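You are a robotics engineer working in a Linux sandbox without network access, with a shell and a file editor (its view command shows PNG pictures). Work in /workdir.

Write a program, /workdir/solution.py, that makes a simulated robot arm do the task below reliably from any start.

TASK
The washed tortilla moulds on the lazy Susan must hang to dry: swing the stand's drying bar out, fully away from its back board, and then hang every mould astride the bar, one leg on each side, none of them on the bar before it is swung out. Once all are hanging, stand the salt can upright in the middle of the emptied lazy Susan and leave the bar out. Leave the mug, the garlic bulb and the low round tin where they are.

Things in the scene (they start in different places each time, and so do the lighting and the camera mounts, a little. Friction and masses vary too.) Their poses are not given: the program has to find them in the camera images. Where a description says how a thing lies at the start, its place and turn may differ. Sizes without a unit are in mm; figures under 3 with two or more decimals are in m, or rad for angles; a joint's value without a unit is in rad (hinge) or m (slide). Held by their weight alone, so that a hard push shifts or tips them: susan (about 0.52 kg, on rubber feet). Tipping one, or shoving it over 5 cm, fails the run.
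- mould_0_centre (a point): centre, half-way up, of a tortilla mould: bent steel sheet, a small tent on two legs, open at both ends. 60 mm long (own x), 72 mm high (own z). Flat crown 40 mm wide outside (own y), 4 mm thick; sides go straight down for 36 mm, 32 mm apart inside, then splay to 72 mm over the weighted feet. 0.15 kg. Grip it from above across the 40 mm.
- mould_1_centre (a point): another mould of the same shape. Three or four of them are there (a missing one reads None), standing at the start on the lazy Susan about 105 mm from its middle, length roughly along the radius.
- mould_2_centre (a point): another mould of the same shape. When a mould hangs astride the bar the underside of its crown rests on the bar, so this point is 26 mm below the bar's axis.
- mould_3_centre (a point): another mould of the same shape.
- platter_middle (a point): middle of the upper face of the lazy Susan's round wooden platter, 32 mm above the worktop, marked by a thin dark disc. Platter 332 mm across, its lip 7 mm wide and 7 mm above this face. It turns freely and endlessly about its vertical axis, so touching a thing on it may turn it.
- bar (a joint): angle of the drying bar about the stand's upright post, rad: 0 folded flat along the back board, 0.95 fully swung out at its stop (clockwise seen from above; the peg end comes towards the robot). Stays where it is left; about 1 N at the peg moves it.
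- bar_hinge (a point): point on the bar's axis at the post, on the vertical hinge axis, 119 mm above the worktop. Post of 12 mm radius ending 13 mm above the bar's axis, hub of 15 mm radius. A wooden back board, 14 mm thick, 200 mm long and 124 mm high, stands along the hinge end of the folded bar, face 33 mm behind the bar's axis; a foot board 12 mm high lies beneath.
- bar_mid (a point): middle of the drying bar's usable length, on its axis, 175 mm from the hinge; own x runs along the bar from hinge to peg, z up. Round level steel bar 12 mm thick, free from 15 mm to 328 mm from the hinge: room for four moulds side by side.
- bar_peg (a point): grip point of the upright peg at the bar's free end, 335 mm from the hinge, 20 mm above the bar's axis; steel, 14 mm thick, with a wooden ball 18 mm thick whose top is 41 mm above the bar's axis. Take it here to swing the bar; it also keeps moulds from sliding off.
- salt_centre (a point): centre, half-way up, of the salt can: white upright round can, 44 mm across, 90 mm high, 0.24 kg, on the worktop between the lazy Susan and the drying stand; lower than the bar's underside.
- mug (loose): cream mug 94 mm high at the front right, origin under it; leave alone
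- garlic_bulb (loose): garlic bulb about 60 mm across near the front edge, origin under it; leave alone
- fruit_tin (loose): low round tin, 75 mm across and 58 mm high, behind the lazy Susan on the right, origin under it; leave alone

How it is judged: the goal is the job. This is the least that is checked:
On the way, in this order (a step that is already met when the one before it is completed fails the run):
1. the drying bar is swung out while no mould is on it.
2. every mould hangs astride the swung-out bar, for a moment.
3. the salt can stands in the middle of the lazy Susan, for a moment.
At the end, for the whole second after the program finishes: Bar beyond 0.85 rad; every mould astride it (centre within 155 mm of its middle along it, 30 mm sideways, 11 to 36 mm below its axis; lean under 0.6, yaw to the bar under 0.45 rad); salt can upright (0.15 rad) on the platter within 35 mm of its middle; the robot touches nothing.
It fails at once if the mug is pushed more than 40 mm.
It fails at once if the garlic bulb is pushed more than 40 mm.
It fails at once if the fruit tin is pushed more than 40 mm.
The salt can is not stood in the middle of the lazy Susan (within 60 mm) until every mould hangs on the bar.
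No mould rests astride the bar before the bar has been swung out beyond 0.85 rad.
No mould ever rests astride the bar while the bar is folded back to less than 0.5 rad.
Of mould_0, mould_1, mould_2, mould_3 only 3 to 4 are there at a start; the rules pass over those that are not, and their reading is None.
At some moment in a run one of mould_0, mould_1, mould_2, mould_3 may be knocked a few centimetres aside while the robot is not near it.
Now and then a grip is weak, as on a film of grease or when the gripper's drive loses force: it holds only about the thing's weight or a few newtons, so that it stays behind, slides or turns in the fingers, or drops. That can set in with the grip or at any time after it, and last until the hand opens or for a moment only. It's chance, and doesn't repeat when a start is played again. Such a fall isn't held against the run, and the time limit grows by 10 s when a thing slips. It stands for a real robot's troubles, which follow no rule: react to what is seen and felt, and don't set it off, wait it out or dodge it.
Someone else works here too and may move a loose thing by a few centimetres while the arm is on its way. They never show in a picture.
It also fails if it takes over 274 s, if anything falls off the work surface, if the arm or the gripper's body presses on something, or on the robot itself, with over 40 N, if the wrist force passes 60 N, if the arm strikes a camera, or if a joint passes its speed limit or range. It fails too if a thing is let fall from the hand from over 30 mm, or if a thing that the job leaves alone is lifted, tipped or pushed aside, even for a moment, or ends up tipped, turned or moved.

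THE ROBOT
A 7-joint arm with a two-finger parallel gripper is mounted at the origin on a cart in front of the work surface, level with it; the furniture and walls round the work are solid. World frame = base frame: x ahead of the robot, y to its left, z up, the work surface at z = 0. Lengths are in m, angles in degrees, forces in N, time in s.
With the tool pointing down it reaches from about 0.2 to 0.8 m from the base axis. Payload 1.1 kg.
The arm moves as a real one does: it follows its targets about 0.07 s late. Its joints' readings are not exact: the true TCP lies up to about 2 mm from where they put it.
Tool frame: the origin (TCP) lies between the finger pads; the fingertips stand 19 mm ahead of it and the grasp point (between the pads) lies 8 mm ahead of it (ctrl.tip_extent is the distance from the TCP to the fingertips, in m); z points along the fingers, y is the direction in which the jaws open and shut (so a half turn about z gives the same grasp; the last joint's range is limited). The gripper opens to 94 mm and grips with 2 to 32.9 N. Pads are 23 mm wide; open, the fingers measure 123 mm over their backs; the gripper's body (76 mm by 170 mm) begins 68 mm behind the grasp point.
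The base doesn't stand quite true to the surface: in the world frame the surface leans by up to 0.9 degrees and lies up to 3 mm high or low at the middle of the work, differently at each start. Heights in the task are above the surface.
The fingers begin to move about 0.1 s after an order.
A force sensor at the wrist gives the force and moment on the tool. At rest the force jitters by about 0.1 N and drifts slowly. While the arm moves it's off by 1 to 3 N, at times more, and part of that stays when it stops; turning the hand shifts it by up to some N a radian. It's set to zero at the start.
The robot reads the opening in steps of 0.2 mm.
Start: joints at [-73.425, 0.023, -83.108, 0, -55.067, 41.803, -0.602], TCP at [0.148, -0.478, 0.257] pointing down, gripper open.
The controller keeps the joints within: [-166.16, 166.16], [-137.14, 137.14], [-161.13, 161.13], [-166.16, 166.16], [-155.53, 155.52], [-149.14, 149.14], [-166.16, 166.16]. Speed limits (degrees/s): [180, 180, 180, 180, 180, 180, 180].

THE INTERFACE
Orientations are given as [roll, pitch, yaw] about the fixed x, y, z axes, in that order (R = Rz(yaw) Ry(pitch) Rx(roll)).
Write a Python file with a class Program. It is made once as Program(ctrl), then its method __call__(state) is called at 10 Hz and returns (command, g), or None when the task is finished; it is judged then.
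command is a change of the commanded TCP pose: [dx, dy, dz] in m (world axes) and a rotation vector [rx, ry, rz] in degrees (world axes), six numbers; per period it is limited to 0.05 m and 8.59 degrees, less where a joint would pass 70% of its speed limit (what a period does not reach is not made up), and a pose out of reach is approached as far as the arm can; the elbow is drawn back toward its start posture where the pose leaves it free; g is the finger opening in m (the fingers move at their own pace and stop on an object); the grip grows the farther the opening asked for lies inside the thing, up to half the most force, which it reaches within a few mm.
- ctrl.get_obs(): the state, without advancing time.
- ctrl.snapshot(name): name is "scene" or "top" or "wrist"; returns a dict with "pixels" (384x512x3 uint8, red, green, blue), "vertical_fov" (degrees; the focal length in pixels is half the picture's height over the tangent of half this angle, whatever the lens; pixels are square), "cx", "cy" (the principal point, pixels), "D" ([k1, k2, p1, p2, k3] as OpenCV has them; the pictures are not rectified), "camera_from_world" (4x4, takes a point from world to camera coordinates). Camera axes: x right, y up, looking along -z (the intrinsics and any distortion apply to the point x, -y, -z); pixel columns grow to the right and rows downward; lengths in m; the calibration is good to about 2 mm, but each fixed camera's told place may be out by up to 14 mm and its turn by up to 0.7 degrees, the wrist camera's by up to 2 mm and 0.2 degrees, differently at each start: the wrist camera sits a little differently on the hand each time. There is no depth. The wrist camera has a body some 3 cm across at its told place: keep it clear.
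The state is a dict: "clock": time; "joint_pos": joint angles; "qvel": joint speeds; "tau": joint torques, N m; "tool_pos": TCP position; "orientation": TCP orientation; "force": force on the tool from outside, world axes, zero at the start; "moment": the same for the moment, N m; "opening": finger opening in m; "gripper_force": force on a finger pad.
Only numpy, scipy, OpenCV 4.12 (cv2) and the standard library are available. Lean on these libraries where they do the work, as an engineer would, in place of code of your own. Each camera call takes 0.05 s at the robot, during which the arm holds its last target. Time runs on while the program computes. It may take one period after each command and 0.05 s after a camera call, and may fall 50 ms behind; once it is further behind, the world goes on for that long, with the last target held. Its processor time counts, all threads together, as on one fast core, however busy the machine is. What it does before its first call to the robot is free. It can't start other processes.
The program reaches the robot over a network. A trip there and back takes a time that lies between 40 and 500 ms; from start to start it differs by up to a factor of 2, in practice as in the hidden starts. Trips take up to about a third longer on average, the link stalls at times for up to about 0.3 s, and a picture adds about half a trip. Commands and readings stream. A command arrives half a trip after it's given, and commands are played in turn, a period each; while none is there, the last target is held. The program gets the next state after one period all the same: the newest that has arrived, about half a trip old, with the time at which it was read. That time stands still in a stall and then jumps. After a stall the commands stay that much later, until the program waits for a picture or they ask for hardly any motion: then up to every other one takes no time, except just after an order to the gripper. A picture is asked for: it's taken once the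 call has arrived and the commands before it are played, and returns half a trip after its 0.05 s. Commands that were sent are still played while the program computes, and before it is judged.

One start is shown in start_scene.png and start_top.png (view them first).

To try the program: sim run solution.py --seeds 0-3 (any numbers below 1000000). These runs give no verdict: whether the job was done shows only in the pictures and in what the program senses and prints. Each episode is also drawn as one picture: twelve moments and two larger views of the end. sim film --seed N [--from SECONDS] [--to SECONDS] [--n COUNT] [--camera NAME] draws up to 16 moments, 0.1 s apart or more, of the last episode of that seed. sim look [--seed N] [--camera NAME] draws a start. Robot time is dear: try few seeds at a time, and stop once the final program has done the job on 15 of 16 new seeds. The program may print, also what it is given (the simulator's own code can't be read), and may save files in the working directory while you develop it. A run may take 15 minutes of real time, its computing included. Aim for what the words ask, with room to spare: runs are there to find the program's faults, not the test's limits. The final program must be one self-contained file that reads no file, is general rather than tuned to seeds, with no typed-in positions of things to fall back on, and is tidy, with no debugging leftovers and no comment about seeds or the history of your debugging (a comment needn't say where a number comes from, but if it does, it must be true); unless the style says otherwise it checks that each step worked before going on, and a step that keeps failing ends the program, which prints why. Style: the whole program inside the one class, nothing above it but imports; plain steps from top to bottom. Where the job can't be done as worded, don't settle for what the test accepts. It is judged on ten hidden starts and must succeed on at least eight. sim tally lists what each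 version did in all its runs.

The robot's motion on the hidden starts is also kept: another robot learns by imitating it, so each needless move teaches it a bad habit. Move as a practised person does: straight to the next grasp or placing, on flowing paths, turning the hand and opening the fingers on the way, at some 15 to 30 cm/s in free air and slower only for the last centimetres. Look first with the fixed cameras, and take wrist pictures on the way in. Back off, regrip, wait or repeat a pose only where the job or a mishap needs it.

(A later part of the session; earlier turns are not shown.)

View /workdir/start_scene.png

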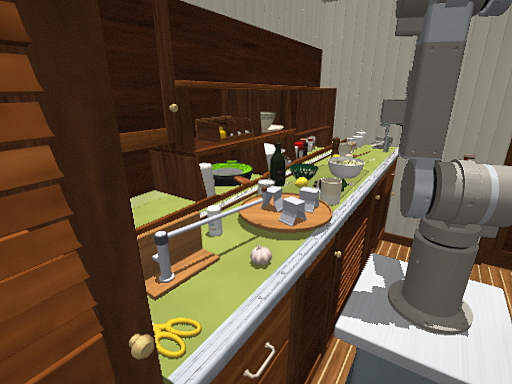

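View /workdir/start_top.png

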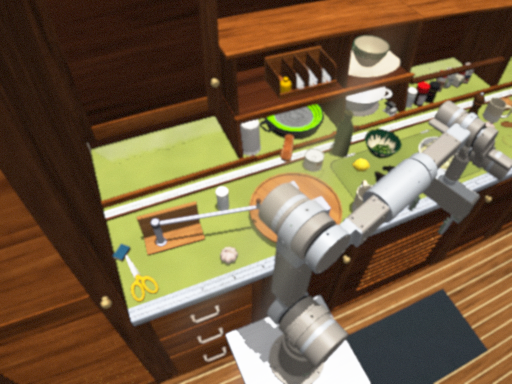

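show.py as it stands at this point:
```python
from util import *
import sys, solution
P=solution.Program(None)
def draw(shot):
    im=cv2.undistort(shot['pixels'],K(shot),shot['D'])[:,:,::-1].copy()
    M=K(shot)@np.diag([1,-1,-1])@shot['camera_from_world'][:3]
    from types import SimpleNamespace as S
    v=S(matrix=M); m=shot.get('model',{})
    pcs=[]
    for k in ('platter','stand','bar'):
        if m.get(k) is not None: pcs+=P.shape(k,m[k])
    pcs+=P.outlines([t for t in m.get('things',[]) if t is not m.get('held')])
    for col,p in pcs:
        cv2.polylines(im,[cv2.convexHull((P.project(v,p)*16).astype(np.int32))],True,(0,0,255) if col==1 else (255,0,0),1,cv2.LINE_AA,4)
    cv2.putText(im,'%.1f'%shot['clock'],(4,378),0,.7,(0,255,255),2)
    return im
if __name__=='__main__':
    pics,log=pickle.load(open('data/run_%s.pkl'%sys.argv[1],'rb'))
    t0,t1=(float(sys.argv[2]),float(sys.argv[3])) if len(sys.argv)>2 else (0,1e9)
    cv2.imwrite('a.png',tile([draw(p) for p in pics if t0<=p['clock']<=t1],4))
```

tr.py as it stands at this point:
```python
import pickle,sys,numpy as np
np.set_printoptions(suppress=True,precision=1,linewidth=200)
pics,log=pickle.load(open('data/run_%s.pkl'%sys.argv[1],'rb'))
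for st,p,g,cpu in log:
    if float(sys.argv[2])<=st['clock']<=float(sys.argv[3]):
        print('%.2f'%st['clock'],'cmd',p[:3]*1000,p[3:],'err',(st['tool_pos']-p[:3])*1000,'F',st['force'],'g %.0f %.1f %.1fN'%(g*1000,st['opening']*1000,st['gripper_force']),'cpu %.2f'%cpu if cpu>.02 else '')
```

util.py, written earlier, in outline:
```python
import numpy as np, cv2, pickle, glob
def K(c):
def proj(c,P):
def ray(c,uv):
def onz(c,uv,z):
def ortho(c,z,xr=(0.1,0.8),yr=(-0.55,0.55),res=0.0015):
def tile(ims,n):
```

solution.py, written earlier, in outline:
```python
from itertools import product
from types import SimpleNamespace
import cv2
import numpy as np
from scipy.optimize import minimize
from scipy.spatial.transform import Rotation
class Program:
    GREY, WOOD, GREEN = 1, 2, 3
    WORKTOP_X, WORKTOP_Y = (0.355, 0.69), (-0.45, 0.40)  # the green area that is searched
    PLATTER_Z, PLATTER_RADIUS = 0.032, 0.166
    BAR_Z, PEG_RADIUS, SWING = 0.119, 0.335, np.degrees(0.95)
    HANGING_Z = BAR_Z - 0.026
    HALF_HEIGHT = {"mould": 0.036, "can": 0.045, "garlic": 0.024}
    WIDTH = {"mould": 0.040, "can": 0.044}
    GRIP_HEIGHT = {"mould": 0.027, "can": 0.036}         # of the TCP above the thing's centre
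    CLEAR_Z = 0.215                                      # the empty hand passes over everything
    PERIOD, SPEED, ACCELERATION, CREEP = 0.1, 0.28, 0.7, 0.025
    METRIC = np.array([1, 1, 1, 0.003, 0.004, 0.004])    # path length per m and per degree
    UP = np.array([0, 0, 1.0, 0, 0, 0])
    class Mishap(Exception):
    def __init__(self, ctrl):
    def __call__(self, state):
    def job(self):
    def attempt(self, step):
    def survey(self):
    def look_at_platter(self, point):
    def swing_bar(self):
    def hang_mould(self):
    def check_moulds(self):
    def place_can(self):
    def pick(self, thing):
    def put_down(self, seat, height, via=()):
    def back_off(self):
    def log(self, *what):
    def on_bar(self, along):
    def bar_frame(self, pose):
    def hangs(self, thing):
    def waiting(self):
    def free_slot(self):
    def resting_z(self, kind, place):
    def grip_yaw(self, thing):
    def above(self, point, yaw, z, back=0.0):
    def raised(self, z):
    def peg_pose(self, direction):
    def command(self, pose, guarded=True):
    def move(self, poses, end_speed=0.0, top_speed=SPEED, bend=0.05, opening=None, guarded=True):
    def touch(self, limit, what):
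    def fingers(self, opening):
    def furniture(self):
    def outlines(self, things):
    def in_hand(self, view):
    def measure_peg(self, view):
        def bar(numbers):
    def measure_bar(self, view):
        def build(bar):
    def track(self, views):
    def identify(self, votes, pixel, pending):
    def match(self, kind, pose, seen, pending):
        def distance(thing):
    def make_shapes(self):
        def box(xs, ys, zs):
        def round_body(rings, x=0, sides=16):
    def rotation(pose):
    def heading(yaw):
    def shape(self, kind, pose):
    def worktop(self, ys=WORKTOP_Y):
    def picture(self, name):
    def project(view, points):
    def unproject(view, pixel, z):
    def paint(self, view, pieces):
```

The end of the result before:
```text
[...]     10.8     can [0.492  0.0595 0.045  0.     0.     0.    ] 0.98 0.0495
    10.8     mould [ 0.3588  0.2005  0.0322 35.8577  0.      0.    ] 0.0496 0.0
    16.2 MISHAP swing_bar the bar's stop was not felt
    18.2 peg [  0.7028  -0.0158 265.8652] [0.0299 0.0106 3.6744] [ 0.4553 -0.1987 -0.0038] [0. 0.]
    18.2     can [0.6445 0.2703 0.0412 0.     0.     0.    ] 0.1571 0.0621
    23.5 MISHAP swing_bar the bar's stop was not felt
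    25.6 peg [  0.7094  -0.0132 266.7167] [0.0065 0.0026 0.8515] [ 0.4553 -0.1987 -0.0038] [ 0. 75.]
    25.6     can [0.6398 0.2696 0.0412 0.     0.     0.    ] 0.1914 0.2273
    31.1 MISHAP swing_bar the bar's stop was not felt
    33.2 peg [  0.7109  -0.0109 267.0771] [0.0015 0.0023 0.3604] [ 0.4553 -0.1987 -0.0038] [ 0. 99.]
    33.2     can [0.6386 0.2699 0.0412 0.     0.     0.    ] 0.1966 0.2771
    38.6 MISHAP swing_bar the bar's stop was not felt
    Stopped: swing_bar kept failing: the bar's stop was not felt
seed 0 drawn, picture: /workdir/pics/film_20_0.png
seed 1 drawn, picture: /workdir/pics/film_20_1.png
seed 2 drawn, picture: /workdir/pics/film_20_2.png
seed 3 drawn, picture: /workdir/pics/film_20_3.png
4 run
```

```bash
cd /workdir; python3 show.py 2; python3 tr.py 3 5 9; python3 tr.py 0 6 8.5;  python3 tr.py 0 14.2 16; python3 tr.py 2 0 100 | grep cpu | awk '{print $1,$NF}' | tr '\n' ';'
```

View /workdir/a.png

View /workdir/pics/film_20_2.png

```text
5.08 cmd [594.1 -79.1 152.2] [239.8   0.    0. ] err [ 0.2 -0.4  1.1] F [-0.3 -0.6 -0.6] g 20 52.7 0.0N 
5.17 cmd [594.1 -79.1 152.2] [239.8   0.    0. ] err [ 0.3 -0.4  1.1] F [-0.6 -0.5 -0.7] g 20 36.2 0.0N 
5.28 cmd [594.1 -79.1 152.2] [239.8   0.    0. ] err [ 0.3 -0.4  1.1] F [-0.4 -0.3 -0.7] g 20 22.4 0.0N 
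5.38 cmd [590.9 -78.5 152.2] [239.5   0.    0. ] err [ 3.6 -1.   1.1] F [-0.5 -0.4 -0.8] g 20 20.2 0.0N 
5.47 cmd [581.5 -76.8 152.2] [238.7   0.    0. ] err [13.  -2.7  1.1] F [-0.6 -0.3 -0.8] g 20 20.0 0.0N 
5.58 cmd [565.8 -73.5 152.2] [237.4   0.    0. ] err [27.  -5.7 -2. ] F [ 0.3 -0.4 -0.1] g 20 20.0 0.2N 
5.67 cmd [546.  -68.2 152.2] [235.6   0.    0. ] err [40.2 -9.9 -3.9] F [ 0.9 -1.4  1.1] g 20 20.0 0.6N 
5.78 cmd [526.4 -61.6 152.2] [233.8   0.    0. ] err [ 45.5 -13.8  -3.6] F [ 1.4 -2.3 -1.6] g 20 20.0 0.6N 
5.88 cmd [507.2 -53.8 152.2] [232.1   0.    0. ] err [ 46.  -17.   -3.2] F [-0.7  0.3 -2. ] g 20 20.0 0.6N 
5.97 cmd [488.5 -44.9 152.2] [230.3   0.    0. ] err [ 44.6 -19.7  -2.6] F [ 0.8 -0.1 -1.5] g 20 20.0 0.6N 
6.08 cmd [470.4 -34.8 152.2] [228.5   0.    0. ] err [ 43.3 -22.4  -2.2] F [ 0.3 -2.2 -1.4] g 20 20.0 0.6N 
6.17 cmd [453.  -23.6 152.2] [226.7   0.    0. ] err [ 41.8 -25.   -2. ] F [-0.7 -3.2 -1.3] g 20 20.0 0.6N 
6.28 cmd [436.3 -11.4 152.2] [225.   0.   0.] err [ 40.2 -27.6  -1.9] F [-0.4 -0.6 -1.8] g 20 20.0 0.6N 
6.38 cmd [421.    1.3 152.2] [223.3   0.    0. ] err [ 37.7 -29.5  -1.8] F [-0.4 -0.8 -2.6] g 20 20.0 0.6N 
6.47 cmd [408.7  12.6 152.2] [221.8   0.    0. ] err [ 33.1 -29.   -1.7] F [-0.3 -2.4 -1. ] g 20 20.0 0.5N 
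6.58 cmd [399.2  22.3 152.2] [220.7   0.    0. ] err [ 26.8 -26.1  -1.6] F [-0.7 -1.1 -0.4] g 20 20.0 0.5N 
6.67 cmd [392.2  29.9 152.2] [219.8   0.    0. ] err [ 20.5 -21.8  -1.4] F [-0.6 -0.1 -1. ] g 20 20.0 0.5N 
6.78 cmd [387.5  35.3 152.2] [219.2   0.    0. ] err [ 14.8 -16.8  -1.3] F [ 0.3 -0.5 -0.6] g 20 20.0 0.5N 
6.88 cmd [384.8  38.2 152.2] [218.8   0.    0. ] err [  9.6 -11.4  -1.3] F [-1.1 -1.4 -1.2] g 20 20.0 0.4N 
6.97 cmd [383.3  40.2 152.2] [218.6   0.    0. ] err [ 5.6 -7.2 -1.2] F [-0.3 -0.7 -1.2] g 20 20.0 0.4N 
7.08 cmd [381.8  42.2 152.2] [218.4   0.    0. ] err [ 3.9 -5.2 -0.6] F [-0.  -1.5 -0.9] g 20 20.0 0.4N 
7.17 cmd [380.3  44.2 152.2] [218.2   0.    0. ] err [ 3.7 -4.9  0. ] F [-0.4 -1.4 -1.5] g 20 20.0 0.4N 
7.28 cmd [378.8  46.2 152.2] [218.   0.   0.] err [ 3.7 -4.9  0.3] F [-0.1 -1.2 -1.5] g 20 20.0 0.4N 
7.38 cmd [377.3  48.2 152.2] [217.8   0.    0. ] err [ 3.7 -5.   0.5] F [-0.3 -1.2 -1.2] g 20 20.0 0.4N 
7.47 cmd [375.7  50.2 152.2] [217.6   0.    0. ] err [ 3.6 -5.   0.6] F [ 0.2 -0.9 -1.3] g 20 20.0 0.4N 
7.58 cmd [374.2  52.1 152.2] [217.4   0.    0. ] err [ 3.6 -4.9  0.7] F [ 0.1 -1.3 -1.5] g 20 20.0 0.4N 
7.67 cmd [372.7  54.1 152.2] [217.1   0.    0. ] err [ 3.5 -4.9  0.8] F [-0.2 -1.4 -0.9] g 20 20.0 0.4N 
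7.78 cmd [371.2  56.1 152.2] [216.9   0.    0. ] err [ 3.5 -4.9  0.8] F [-0.5 -1.7 -1.5] g 20 20.0 0.4N 
7.88 cmd [369.7  58.1 152.2] [216.7   0.    0. ] err [ 3.5 -4.9  0.8] F [-0.2 -1.5 -0.7] g 20 20.0 0.4N 
7.97 cmd [368.2  60.1 152.2] [216.5   0.    0. ] err [ 3.5 -4.9  0.8] F [-0.4 -0.9 -1.4] g 20 20.0 0.4N 
8.07 cmd [367.8  60.5 152.2] [216.4   0.    0. ] err [ 2.3 -3.3  0.8] F [ 0.1 -1.3 -1.1] g 20 20.0 0.4N 
8.18 cmd [367.8  60.5 152.2] [216.4   0.    0. ] err [ 0.9 -1.4  0.8] F [-0.1 -1.5 -1.7] g 20 20.0 0.4N 
8.28 cmd [367.8  60.5 152.2] [216.4   0.    0. ] err [ 0.1 -0.3  0.9] F [-0.5 -0.9 -1.3] g 20 20.0 0.4N 
8.38 cmd [367.8  60.5 152.2] [216.4   0.    0. ] err [ 0.  -0.2  0.9] F [-0.2 -1.2 -1.4] g 20 20.0 0.4N 
8.47 cmd [367.8  60.5 152.2] [216.4   0.    0. ] err [ 0.  -0.2  0.9] F [-0.2 -1.3 -1.3] g 20 20.0 0.4N 
8.57 cmd [367.8  60.5 152.2] [216.4   0.    0. ] err [ 0.  -0.2  0.9] F [-0.1 -1.3 -1.3] g 20 20.0 0.4N 
8.68 cmd [367.8  60.5 152.2] [216.4   0.    0. ] err [ 0.  -0.2  0.9] F [-0.2 -1.1 -1.4] g 20 20.0 0.4N 
8.78 cmd [367.9  60.3 153.1] [216.4   0.    0. ] err [0. 0. 0.] F [-0.2 -1.1 -1.3] g 60 20.0 0.4N 
8.88 cmd [367.9  60.3 156.9] [216.4   0.    0. ] err [-0.  -0.  -3.8] F [-0.2 -1.3 -1.3] g 60 20.0 0.4N 
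8.97 cmd [367.9  60.3 168.2] [216.4   0.    0. ] err [  0.    0.  -15.2] F [-0.1 -0.6 -0.4] g 60 22.4 0.0N 
6.02 cmd [406.9   6.7 157.4] [220.4   0.    0. ] err [ 35.4 -30.6  -1.5] F [-1.8 -3.1  0.5] g 20 20.0 0.6N 
6.12 cmd [395.   18.9 157.4] [218.9   0.    0. ] err [ 30.9 -30.   -1.3] F [-2.2 -2.8  0.1] g 20 20.0 0.6N 
6.22 cmd [385.8  29.1 157.4] [217.8   0.    0. ] err [ 24.9 -26.7  -1.2] F [-2.2 -5.1  0.8] g 20 20.0 0.5N 
6.32 cmd [379.1  37.3 157.4] [216.9   0.    0. ] err [ 18.9 -22.2  -1.1] F [-3.4 -3.5  1.1] g 20 20.0 0.5N 
6.42 cmd [374.6  42.9 157.4] [216.2   0.    0. ] err [ 13.7 -17.   -1. ] F [-3.4 -2.1 -0.7] g 20 20.0 0.4N 
6.52 cmd [372.1  46.  157.4] [215.9   0.    0. ] err [  8.9 -11.4  -1. ] F [-3.2 -3.2 -0.5] g 20 20.0 0.4N 
6.62 cmd [370.6  48.1 157.4] [215.7   0.    0. ] err [ 5.3 -7.1 -0.9] F [-2.1 -1.8 -0. ] g 20 20.0 0.4N 
6.72 cmd [369.2  50.2 157.4] [215.5   0.    0. ] err [ 3.6 -5.2 -0.6] F [-0.9 -2.  -0.5] g 20 20.0 0.4N 
6.82 cmd [367.8  52.2 157.4] [215.3   0.    0. ] err [ 3.4 -4.9 -0.1] F [-1.4 -2.1 -1.2] g 20 20.0 0.4N 
6.92 cmd [366.4  54.3 157.4] [215.   0.   0.] err [ 3.4 -4.9  0.2] F [-1.9 -1.8 -0.4] g 20 20.0 0.4N 
7.02 cmd [365.   56.4 157.4] [214.8   0.    0. ] err [ 3.3 -5.   0.5] F [-1.5 -2.1 -1. ] g 20 20.0 0.4N 
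7.12 cmd [363.6  58.4 157.4] [214.6   0.    0. ] err [ 3.3 -4.9  0.6] F [-1.6 -1.5 -0.6] g 20 20.0 0.4N 
7.22 cmd [362.2  60.5 157.4] [214.4   0.    0. ] err [ 3.2 -4.9  0.7] F [-1.4 -1.4 -1.1] g 20 20.0 0.4N 
7.32 cmd [360.8  62.5 157.4] [214.2   0.    0. ] err [ 3.2 -4.9  0.7] F [-0.9 -2.  -1. ] g 20 20.0 0.4N 
7.42 cmd [359.3  64.6 157.4] [214.   0.   0.] err [ 3.2 -4.9  0.8] F [-1.7 -2.1 -0.9] g 20 20.0 0.4N 
7.52 cmd [357.9  66.7 157.4] [213.8   0.    0. ] err [ 3.1 -4.9  0.8] F [-1. -2. -1.] g 20 20.0 0.4N 
7.62 cmd [359.9  63.8 157.4] [214.1   0.    0. ] err [-0.1 -0.1  0.8] F [ 0.5 -5.8 -2.2] g 20 20.0 2.5N 
7.72 cmd [359.9  63.8 157.4] [214.1   0.    0. ] err [-0.2  0.1  0.8] F [ 3.2 -8.8 -4.1] g 45 20.0 4.6N 
7.82 cmd [359.9  63.8 157.4] [214.1   0.    0. ] err [-0.2  0.1  0.8] F [ 2.7 -8.  -3.8] g 45 20.0 4.0N 
7.92 cmd [359.9  63.8 157.4] [214.1   0.    0. ] err [-0.4  0.3  0.8] F [-1.2 -0.2  0.1] g 45 23.4 0.0N 
8.02 cmd [359.9  63.8 161. ] [214.1   0.    0. ] err [-0.4  0.3 -2.8] F [-1.5 -1.4 -0.3] g 68 39.6 0.0N 
8.12 cmd [359.9  63.8 171.8] [214.1   0.    0. ] err [ -0.8   1.1 -13.6] F [-1.4 -0.9 -0.1] g 68 44.4 0.0N 
8.22 cmd [359.9  63.6 189.3] [214.   0.   0.] err [ -2.3   1.2 -30.6] F [-1.9 -0.8 -0.6] g 68 48.3 0.0N 
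8.32 cmd [360.3  57.2 203.7] [213.   0.   0.] err [ -3.2   6.8 -37.5] F [-1.9 -1.8 -0.7] g 68 63.6 0.0N 
8.42 cmd [361.1  41.7 211. ] [210.6   0.    0. ] err [ -2.8  21.7 -27.9] F [-2.4 -1.   0.6] g 68 67.5 0.0N 
14.24 cmd [592.4 215.8 151.3] [213.   0.   0.] err [-0.8  0.1 41.1] F [-1.9 -1.5 -1.4] g 30 40.0 16.4N 
14.34 cmd [592.4 215.8 140.2] [213.   0.   0.] err [-0.3  0.3 34.3] F [-1.4 -1.1 -1.2] g 30 40.0 16.4N 
14.44 cmd [592.4 215.8 132.6] [213.   0.   0.] err [-0.7  0.2 24.3] F [-1.5 -0.7 -3.5] g 30 40.0 16.4N 
14.54 cmd [592.4 215.8 128.4] [213.   0.   0.] err [-0.8  0.2 15.2] F [-1.6 -1.5 -2. ] g 30 40.0 16.4N 
14.64 cmd [592.4 215.8 125.9] [213.   0.   0.] err [-0.6  0.2  8.9] F [-1.5 -1.5 -2.2] g 30 40.0 16.4N 
14.74 cmd [592.4 215.8 123.4] [213.   0.   0.] err [-0.4  0.3  6.5] F [-1.8 -1.4 -1.9] g 30 40.0 16.4N 
14.84 cmd [592.4 215.8 120.9] [213.   0.   0.] err [-0.1  0.4  6.5] F [-1.8 -1.1 -1.8] g 30 40.0 16.4N 
14.94 cmd [592.4 215.8 118.4] [213.   0.   0.] err [0.1 0.5 6.8] F [-1.8 -1.5 -1.5] g 30 40.0 16.4N 
15.04 cmd [592.4 215.8 124.9] [213.   0.   0.] err [1.  0.8 0. ] F [-3.4 -1.8  6.7] g 30 40.0 16.4N 
15.14 cmd [592.4 215.8 124.9] [213.   0.   0.] err [ 1.6  1.  -0.1] F [-4.7 -2.2 14.2] g 60 40.0 16.4N 
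15.24 cmd [592.4 215.8 124.9] [213.   0.   0.] err [ 1.6  1.  -0.1] F [-3.2 -1.9 13.3] g 60 40.0 16.4N 
15.34 cmd [592.4 215.8 124.9] [213.   0.   0.] err [ 1.1  0.8 -0.8] F [-3.4 -1.5 -2.3] g 60 43.2 0.0N 
15.44 cmd [592.4 215.8 128.4] [213.   0.   0.] err [ 1.1  0.8 -4. ] F [-1.4 -1.1  0.9] g 68 56.8 0.0N 
15.54 cmd [592.4 215.8 138.7] [213.   0.   0.] err [  0.4   0.6 -14.6] F [-1.9 -1.6 -0.8] g 68 59.6 0.0N 
15.64 cmd [592.4 215.8 156.1] [213.   0.   0.] err [ -1.9  -0.2 -32. ] F [-0.6 -1.6 -0.8] g 68 63.2 0.0N 
15.74 cmd [592.2 215.2 180.1] [212.9   0.    0. ] err [ -3.   -0.1 -50.5] F [-0.2 -1.1 -0.5] g 68 67.3 0.0N 
15.84 cmd [589.8 207.1 200.5] [212.1   0.    0. ] err [  0.3   8.3 -53.9] F [-0.8 -0.4 -0.9] g 68 67.9 0.0N 
15.94 cmd [584.4 189.2 211.5] [210.4   0.    0. ] err [  6.8  26.7 -39.3] F [-1.  -0.8 -0.3] g 68 67.9 0.0N 
0.00 0.29;1.88 0.32;3.61 0.13;10.14 0.13;14.38 0.16;19.12 0.08;22.98 0.08;27.93 0.11;32.16 0.14;36.93 0.09;41.07 0.30;44.17 0.24;46.05 0.05;52.51 0.10;
```

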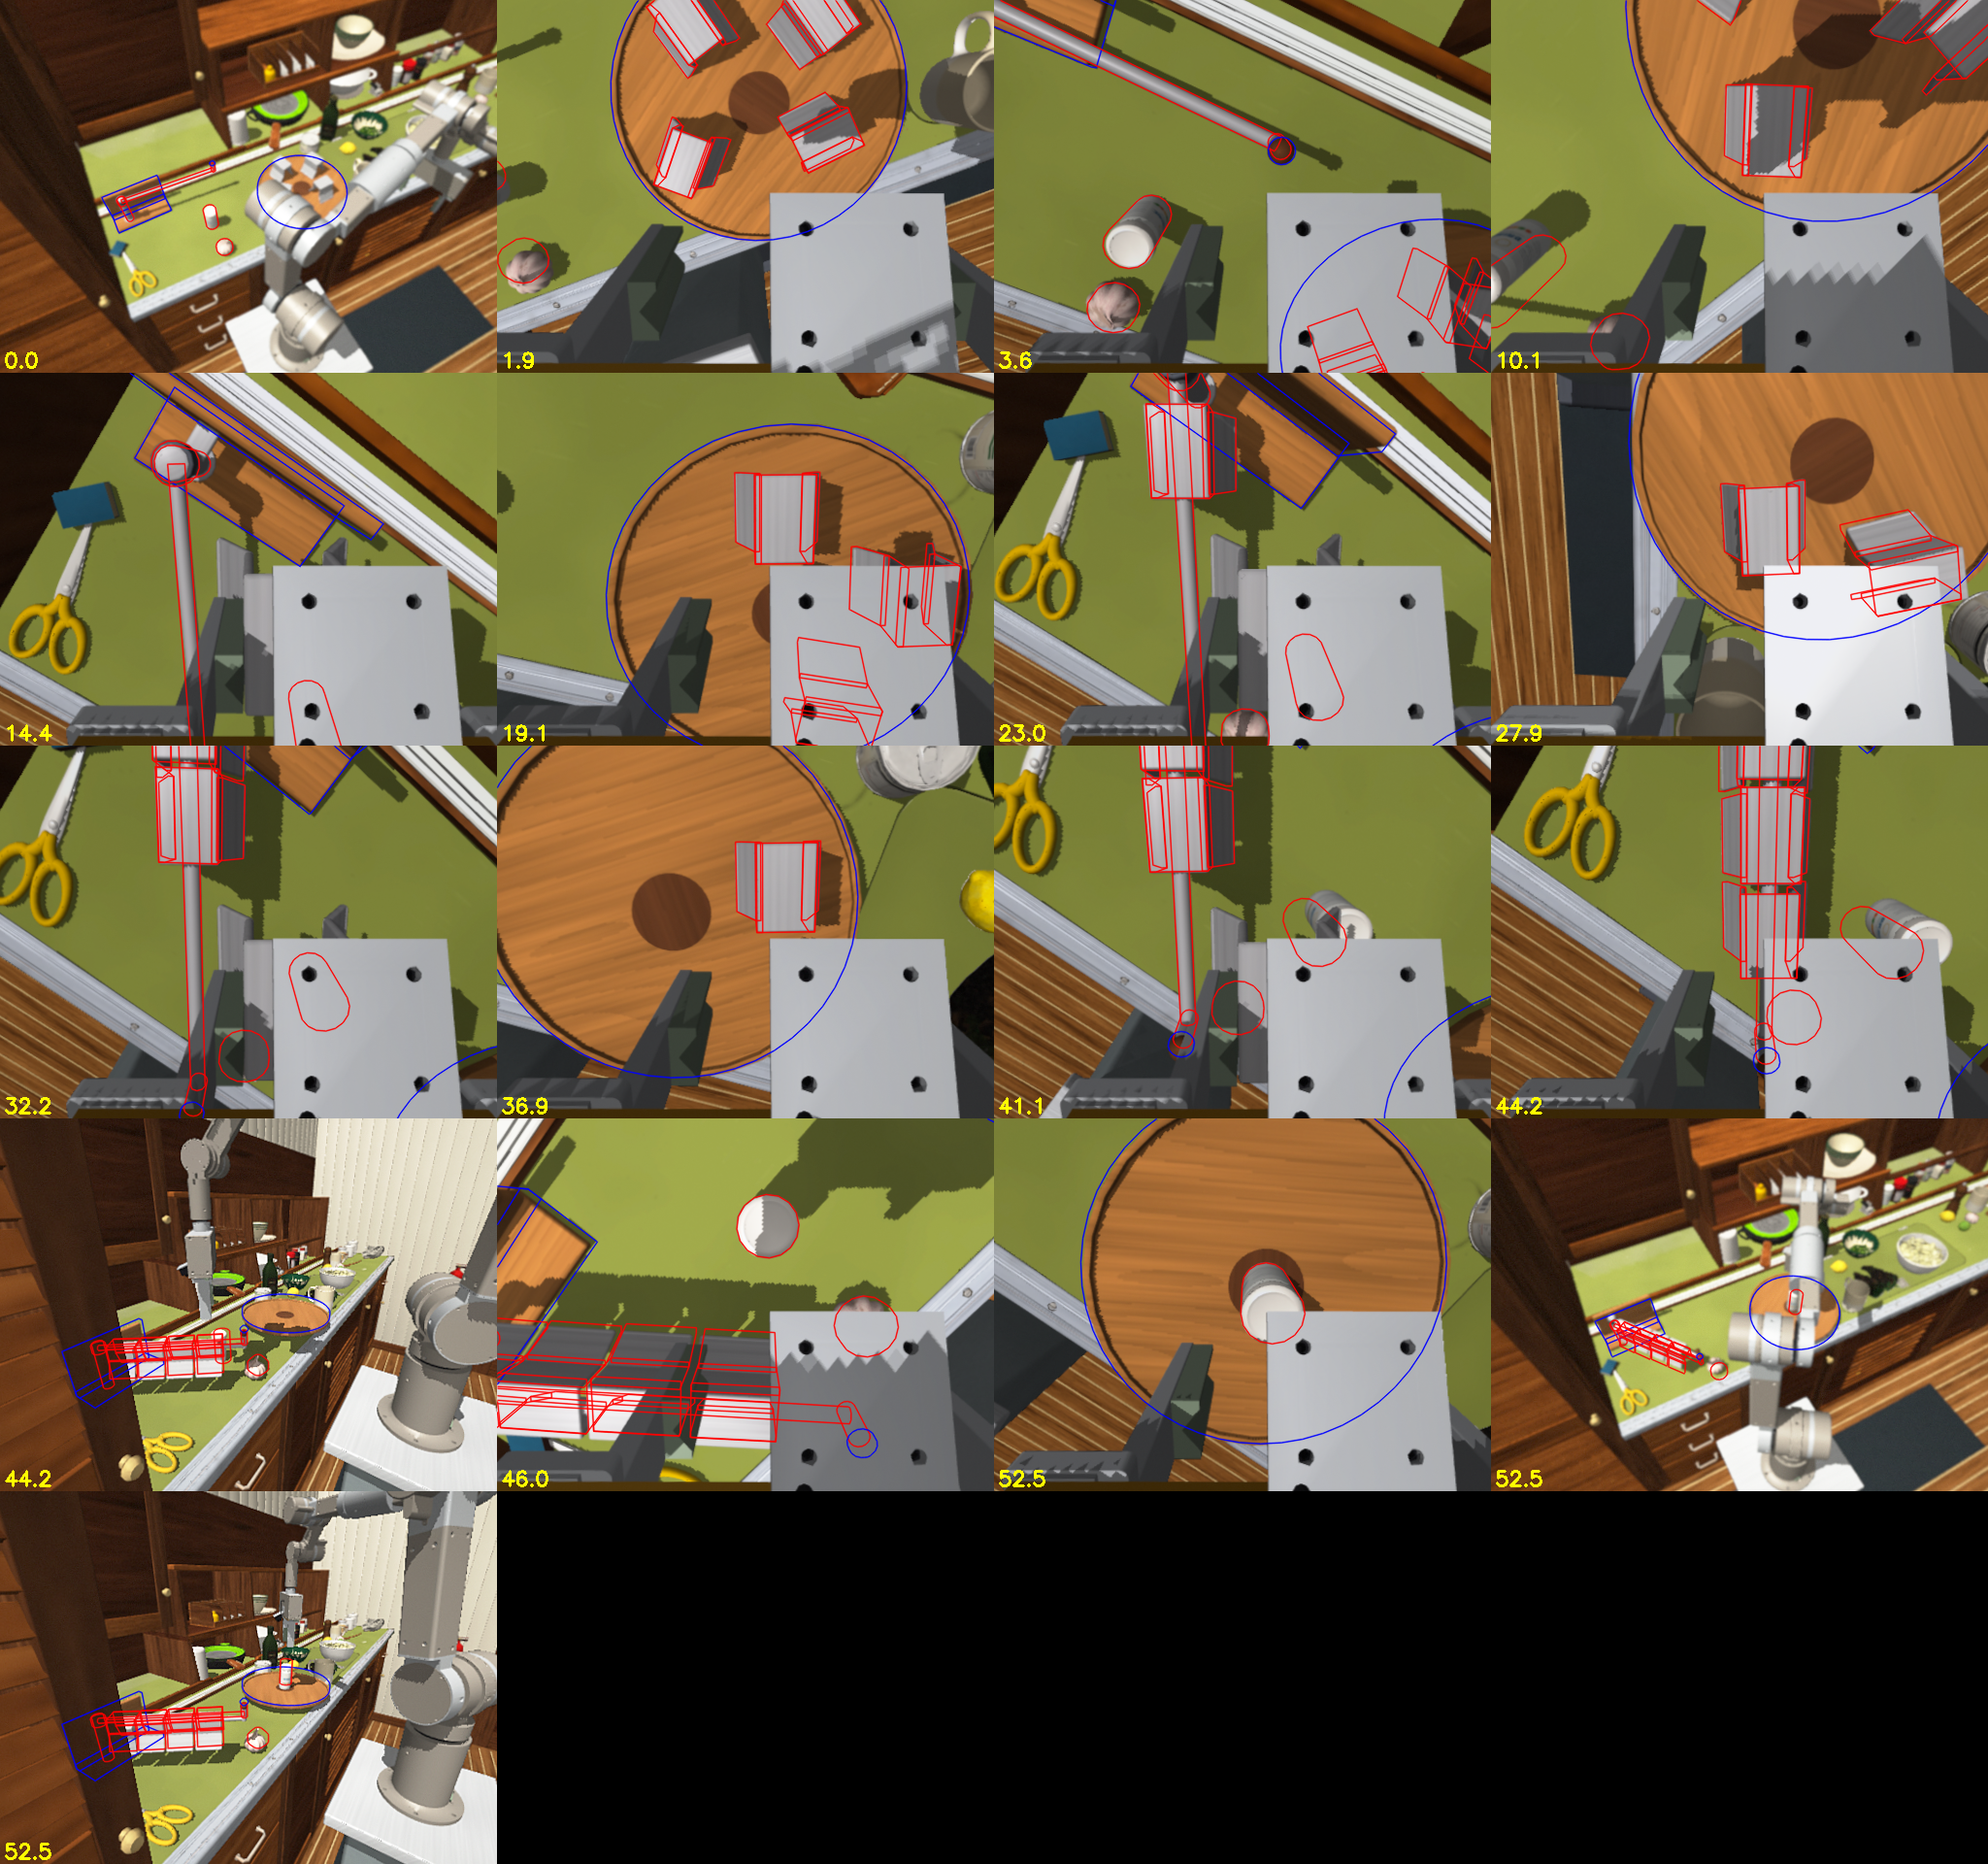

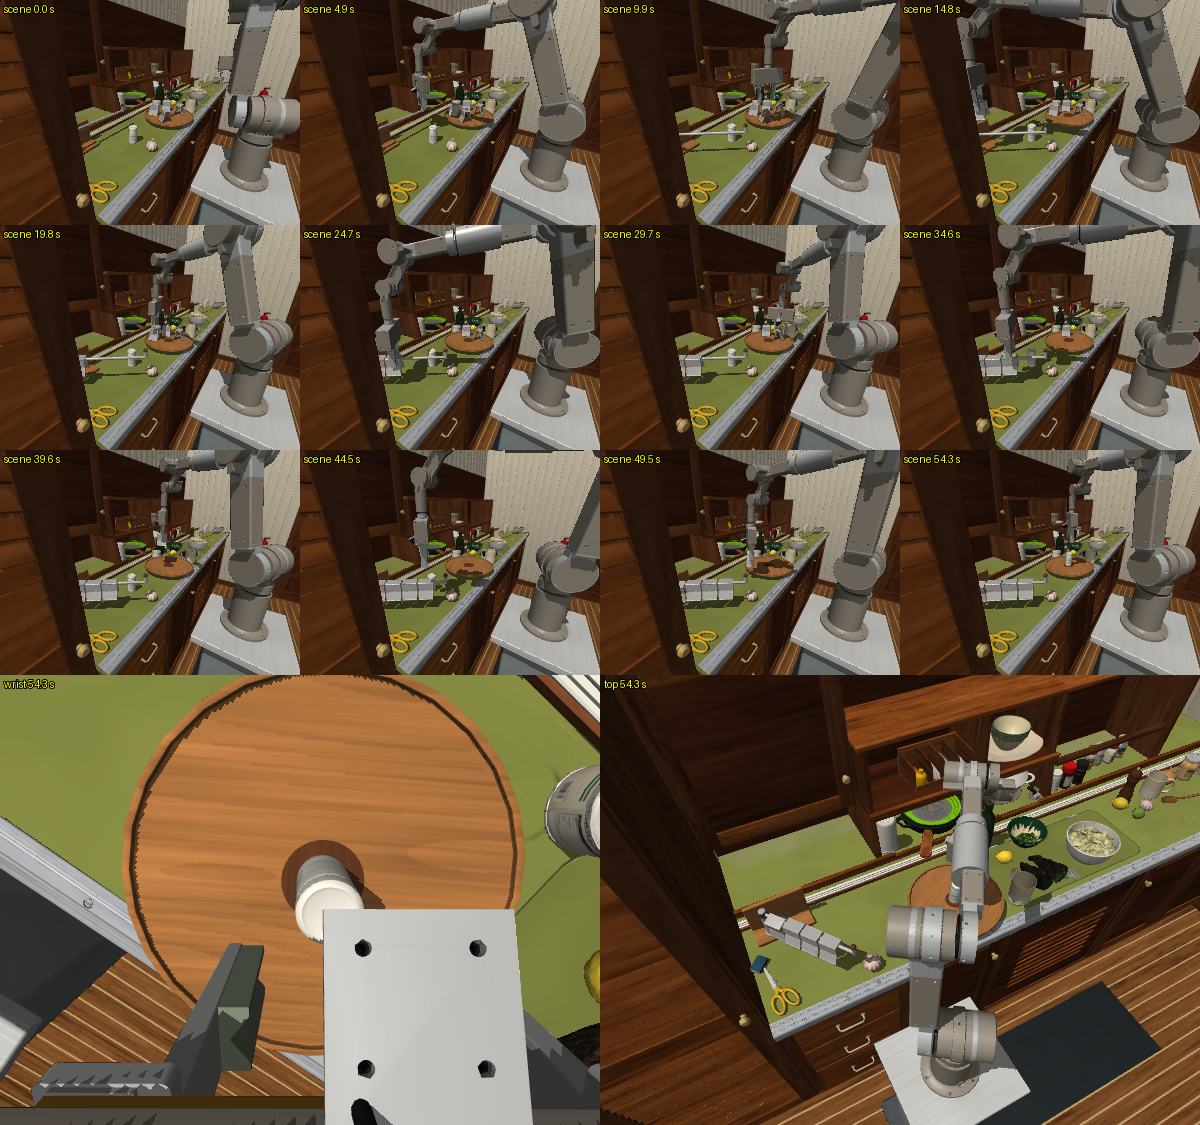

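```bash
cd /workdir; sim film --seed 1 --from 37.6 --to 39.2 --n 6 --camera top; sim film --seed 2 --from 47.5 --to 49 --n 6 --camera scene
python3 -c "
from util import *
ims=[]
for s in (0,1,2):
    pics,log=pickle.load(open('data/run_%d.pkl'%s,'rb'))
    sc=[p for p in pics if p['name']=='scene']
    ims+=[cv2.resize(p['pixels'][170:300,130:330,::-1],None,fx=4,fy=4,interpolation=cv2.INTER_CUBIC) for p in sc]
cv2.imwrite('a.png',tile(ims,2))
"
cat > t5.py <<'E'
from util import *
import solution, show, time
np.set_printoptions(precision=3,suppress=True,linewidth=200)
class C:
    def snapshot(s,n): return s.d[n]
    def get_obs(s): return {'tool_pos':np.zeros(3)}
c=C()
fs=sorted(glob.glob('data/p_*'))
shots=[(i,pickle.load(open(f,'rb'))['top']) for i,f in enumerate(fs)]+[(i,pickle.load(open('data/run_%d.pkl'%i,'rb'))[0][0]) for i in range(4)]
for i,sh in sorted(shots,key=lambda a:a[0]):
    out=[]
    for scale in (1,3):
        d=dict(sh); d['pixels']=cv2.resize(sh['pixels'],None,fx=scale,fy=scale,interpolation=cv2.INTER_CUBIC); d['cx']=(sh['cx']+.5)*scale-.5; d['cy']=(sh['cy']+.5)*scale-.5
        c.d={'top':sh,'x':d}; P=solution.Program(c); P.state={'clock':0}; P.log=lambda *a:0; P.survey()
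        if scale==1: out.append(P.stand[3])
        v=P.picture('x')
        ev=P.evidence(v,P.worktop(),P.shape('platter',P.platter))
        P.shapes['boards']=P.shapes['stand'][:2]
        r=[P.refit([ev],'boards',np.r_[P.stand[:3],y,0,0],[.004,.004,0,2]) for y in (266,270,274)]
        out+= [q[3] for q in r]+[max(r,key=lambda q:P.score([ev],P.shape('boards',q)))[3],0]
    print(i,np.array(out).round(1))
E
python3 t5.py
```

View /workdir/a.png

```text
picture: /workdir/pics/part_0_1.png
picture: /workdir/pics/part_1_2.png
0 [269.6 267.3 269.2 268.9 267.3   0.  267.6 267.8 267.8 267.8   0. ]
0 [269.4 267.6 269.4 269.6 267.6   0.  267.5 267.8 268.  267.8   0. ]
1 [272.3 270.1 270.3 271.  270.1   0.  270.2 270.2 270.4 270.4   0. ]
1 [271.1 269.9 270.3 270.3 270.3   0.  270.6 270.4 270.3 270.4   0. ]
2 [272.1 271.3 271.1 272.6 271.3   0.  271.1 271.2 271.1 271.1   0. ]
2 [271.7 270.3 270.6 271.7 271.7   0.  271.3 271.3 270.8 271.3   0. ]
3 [273.1 267.2 270.7 272.6 270.7   0.  270.  270.8 269.  270.    0. ]
3 [272.4 268.2 271.1 271.8 271.8   0.  268.8 270.1 267.5 267.5   0. ]
4 [269.3 267.  270.5 272.5 267.    0.  267.  270.  267.8 267.8   0. ]
5 [267.8 267.4 267.7 268.  268.    0.  266.4 267.  265.6 265.6   0. ]
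6 [270.5 269.7 270.3 270.1 270.1   0.  269.8 269.7 269.6 269.8   0. ]
7 [268.4 268.5 268.4 269.1 268.5   0.  268.4 268.7 268.6 268.7   0. ]
8 [267.5 265.9 267.2 267.4 265.9   0.  265.9 265.7 265.8 265.7   0. ]
9 [271.3 267.4 271.5 273.  271.5   0.  269.6 271.5 271.5 271.5   0. ]
10 [267.5 267.7 266.7 267.6 267.6   0.  266.5 266.5 266.5 266.5   0. ]
11 [271.8 268.5 272.1 272.1 272.1   0.  269.5 270.1 269.8 269.8   0. ]
```

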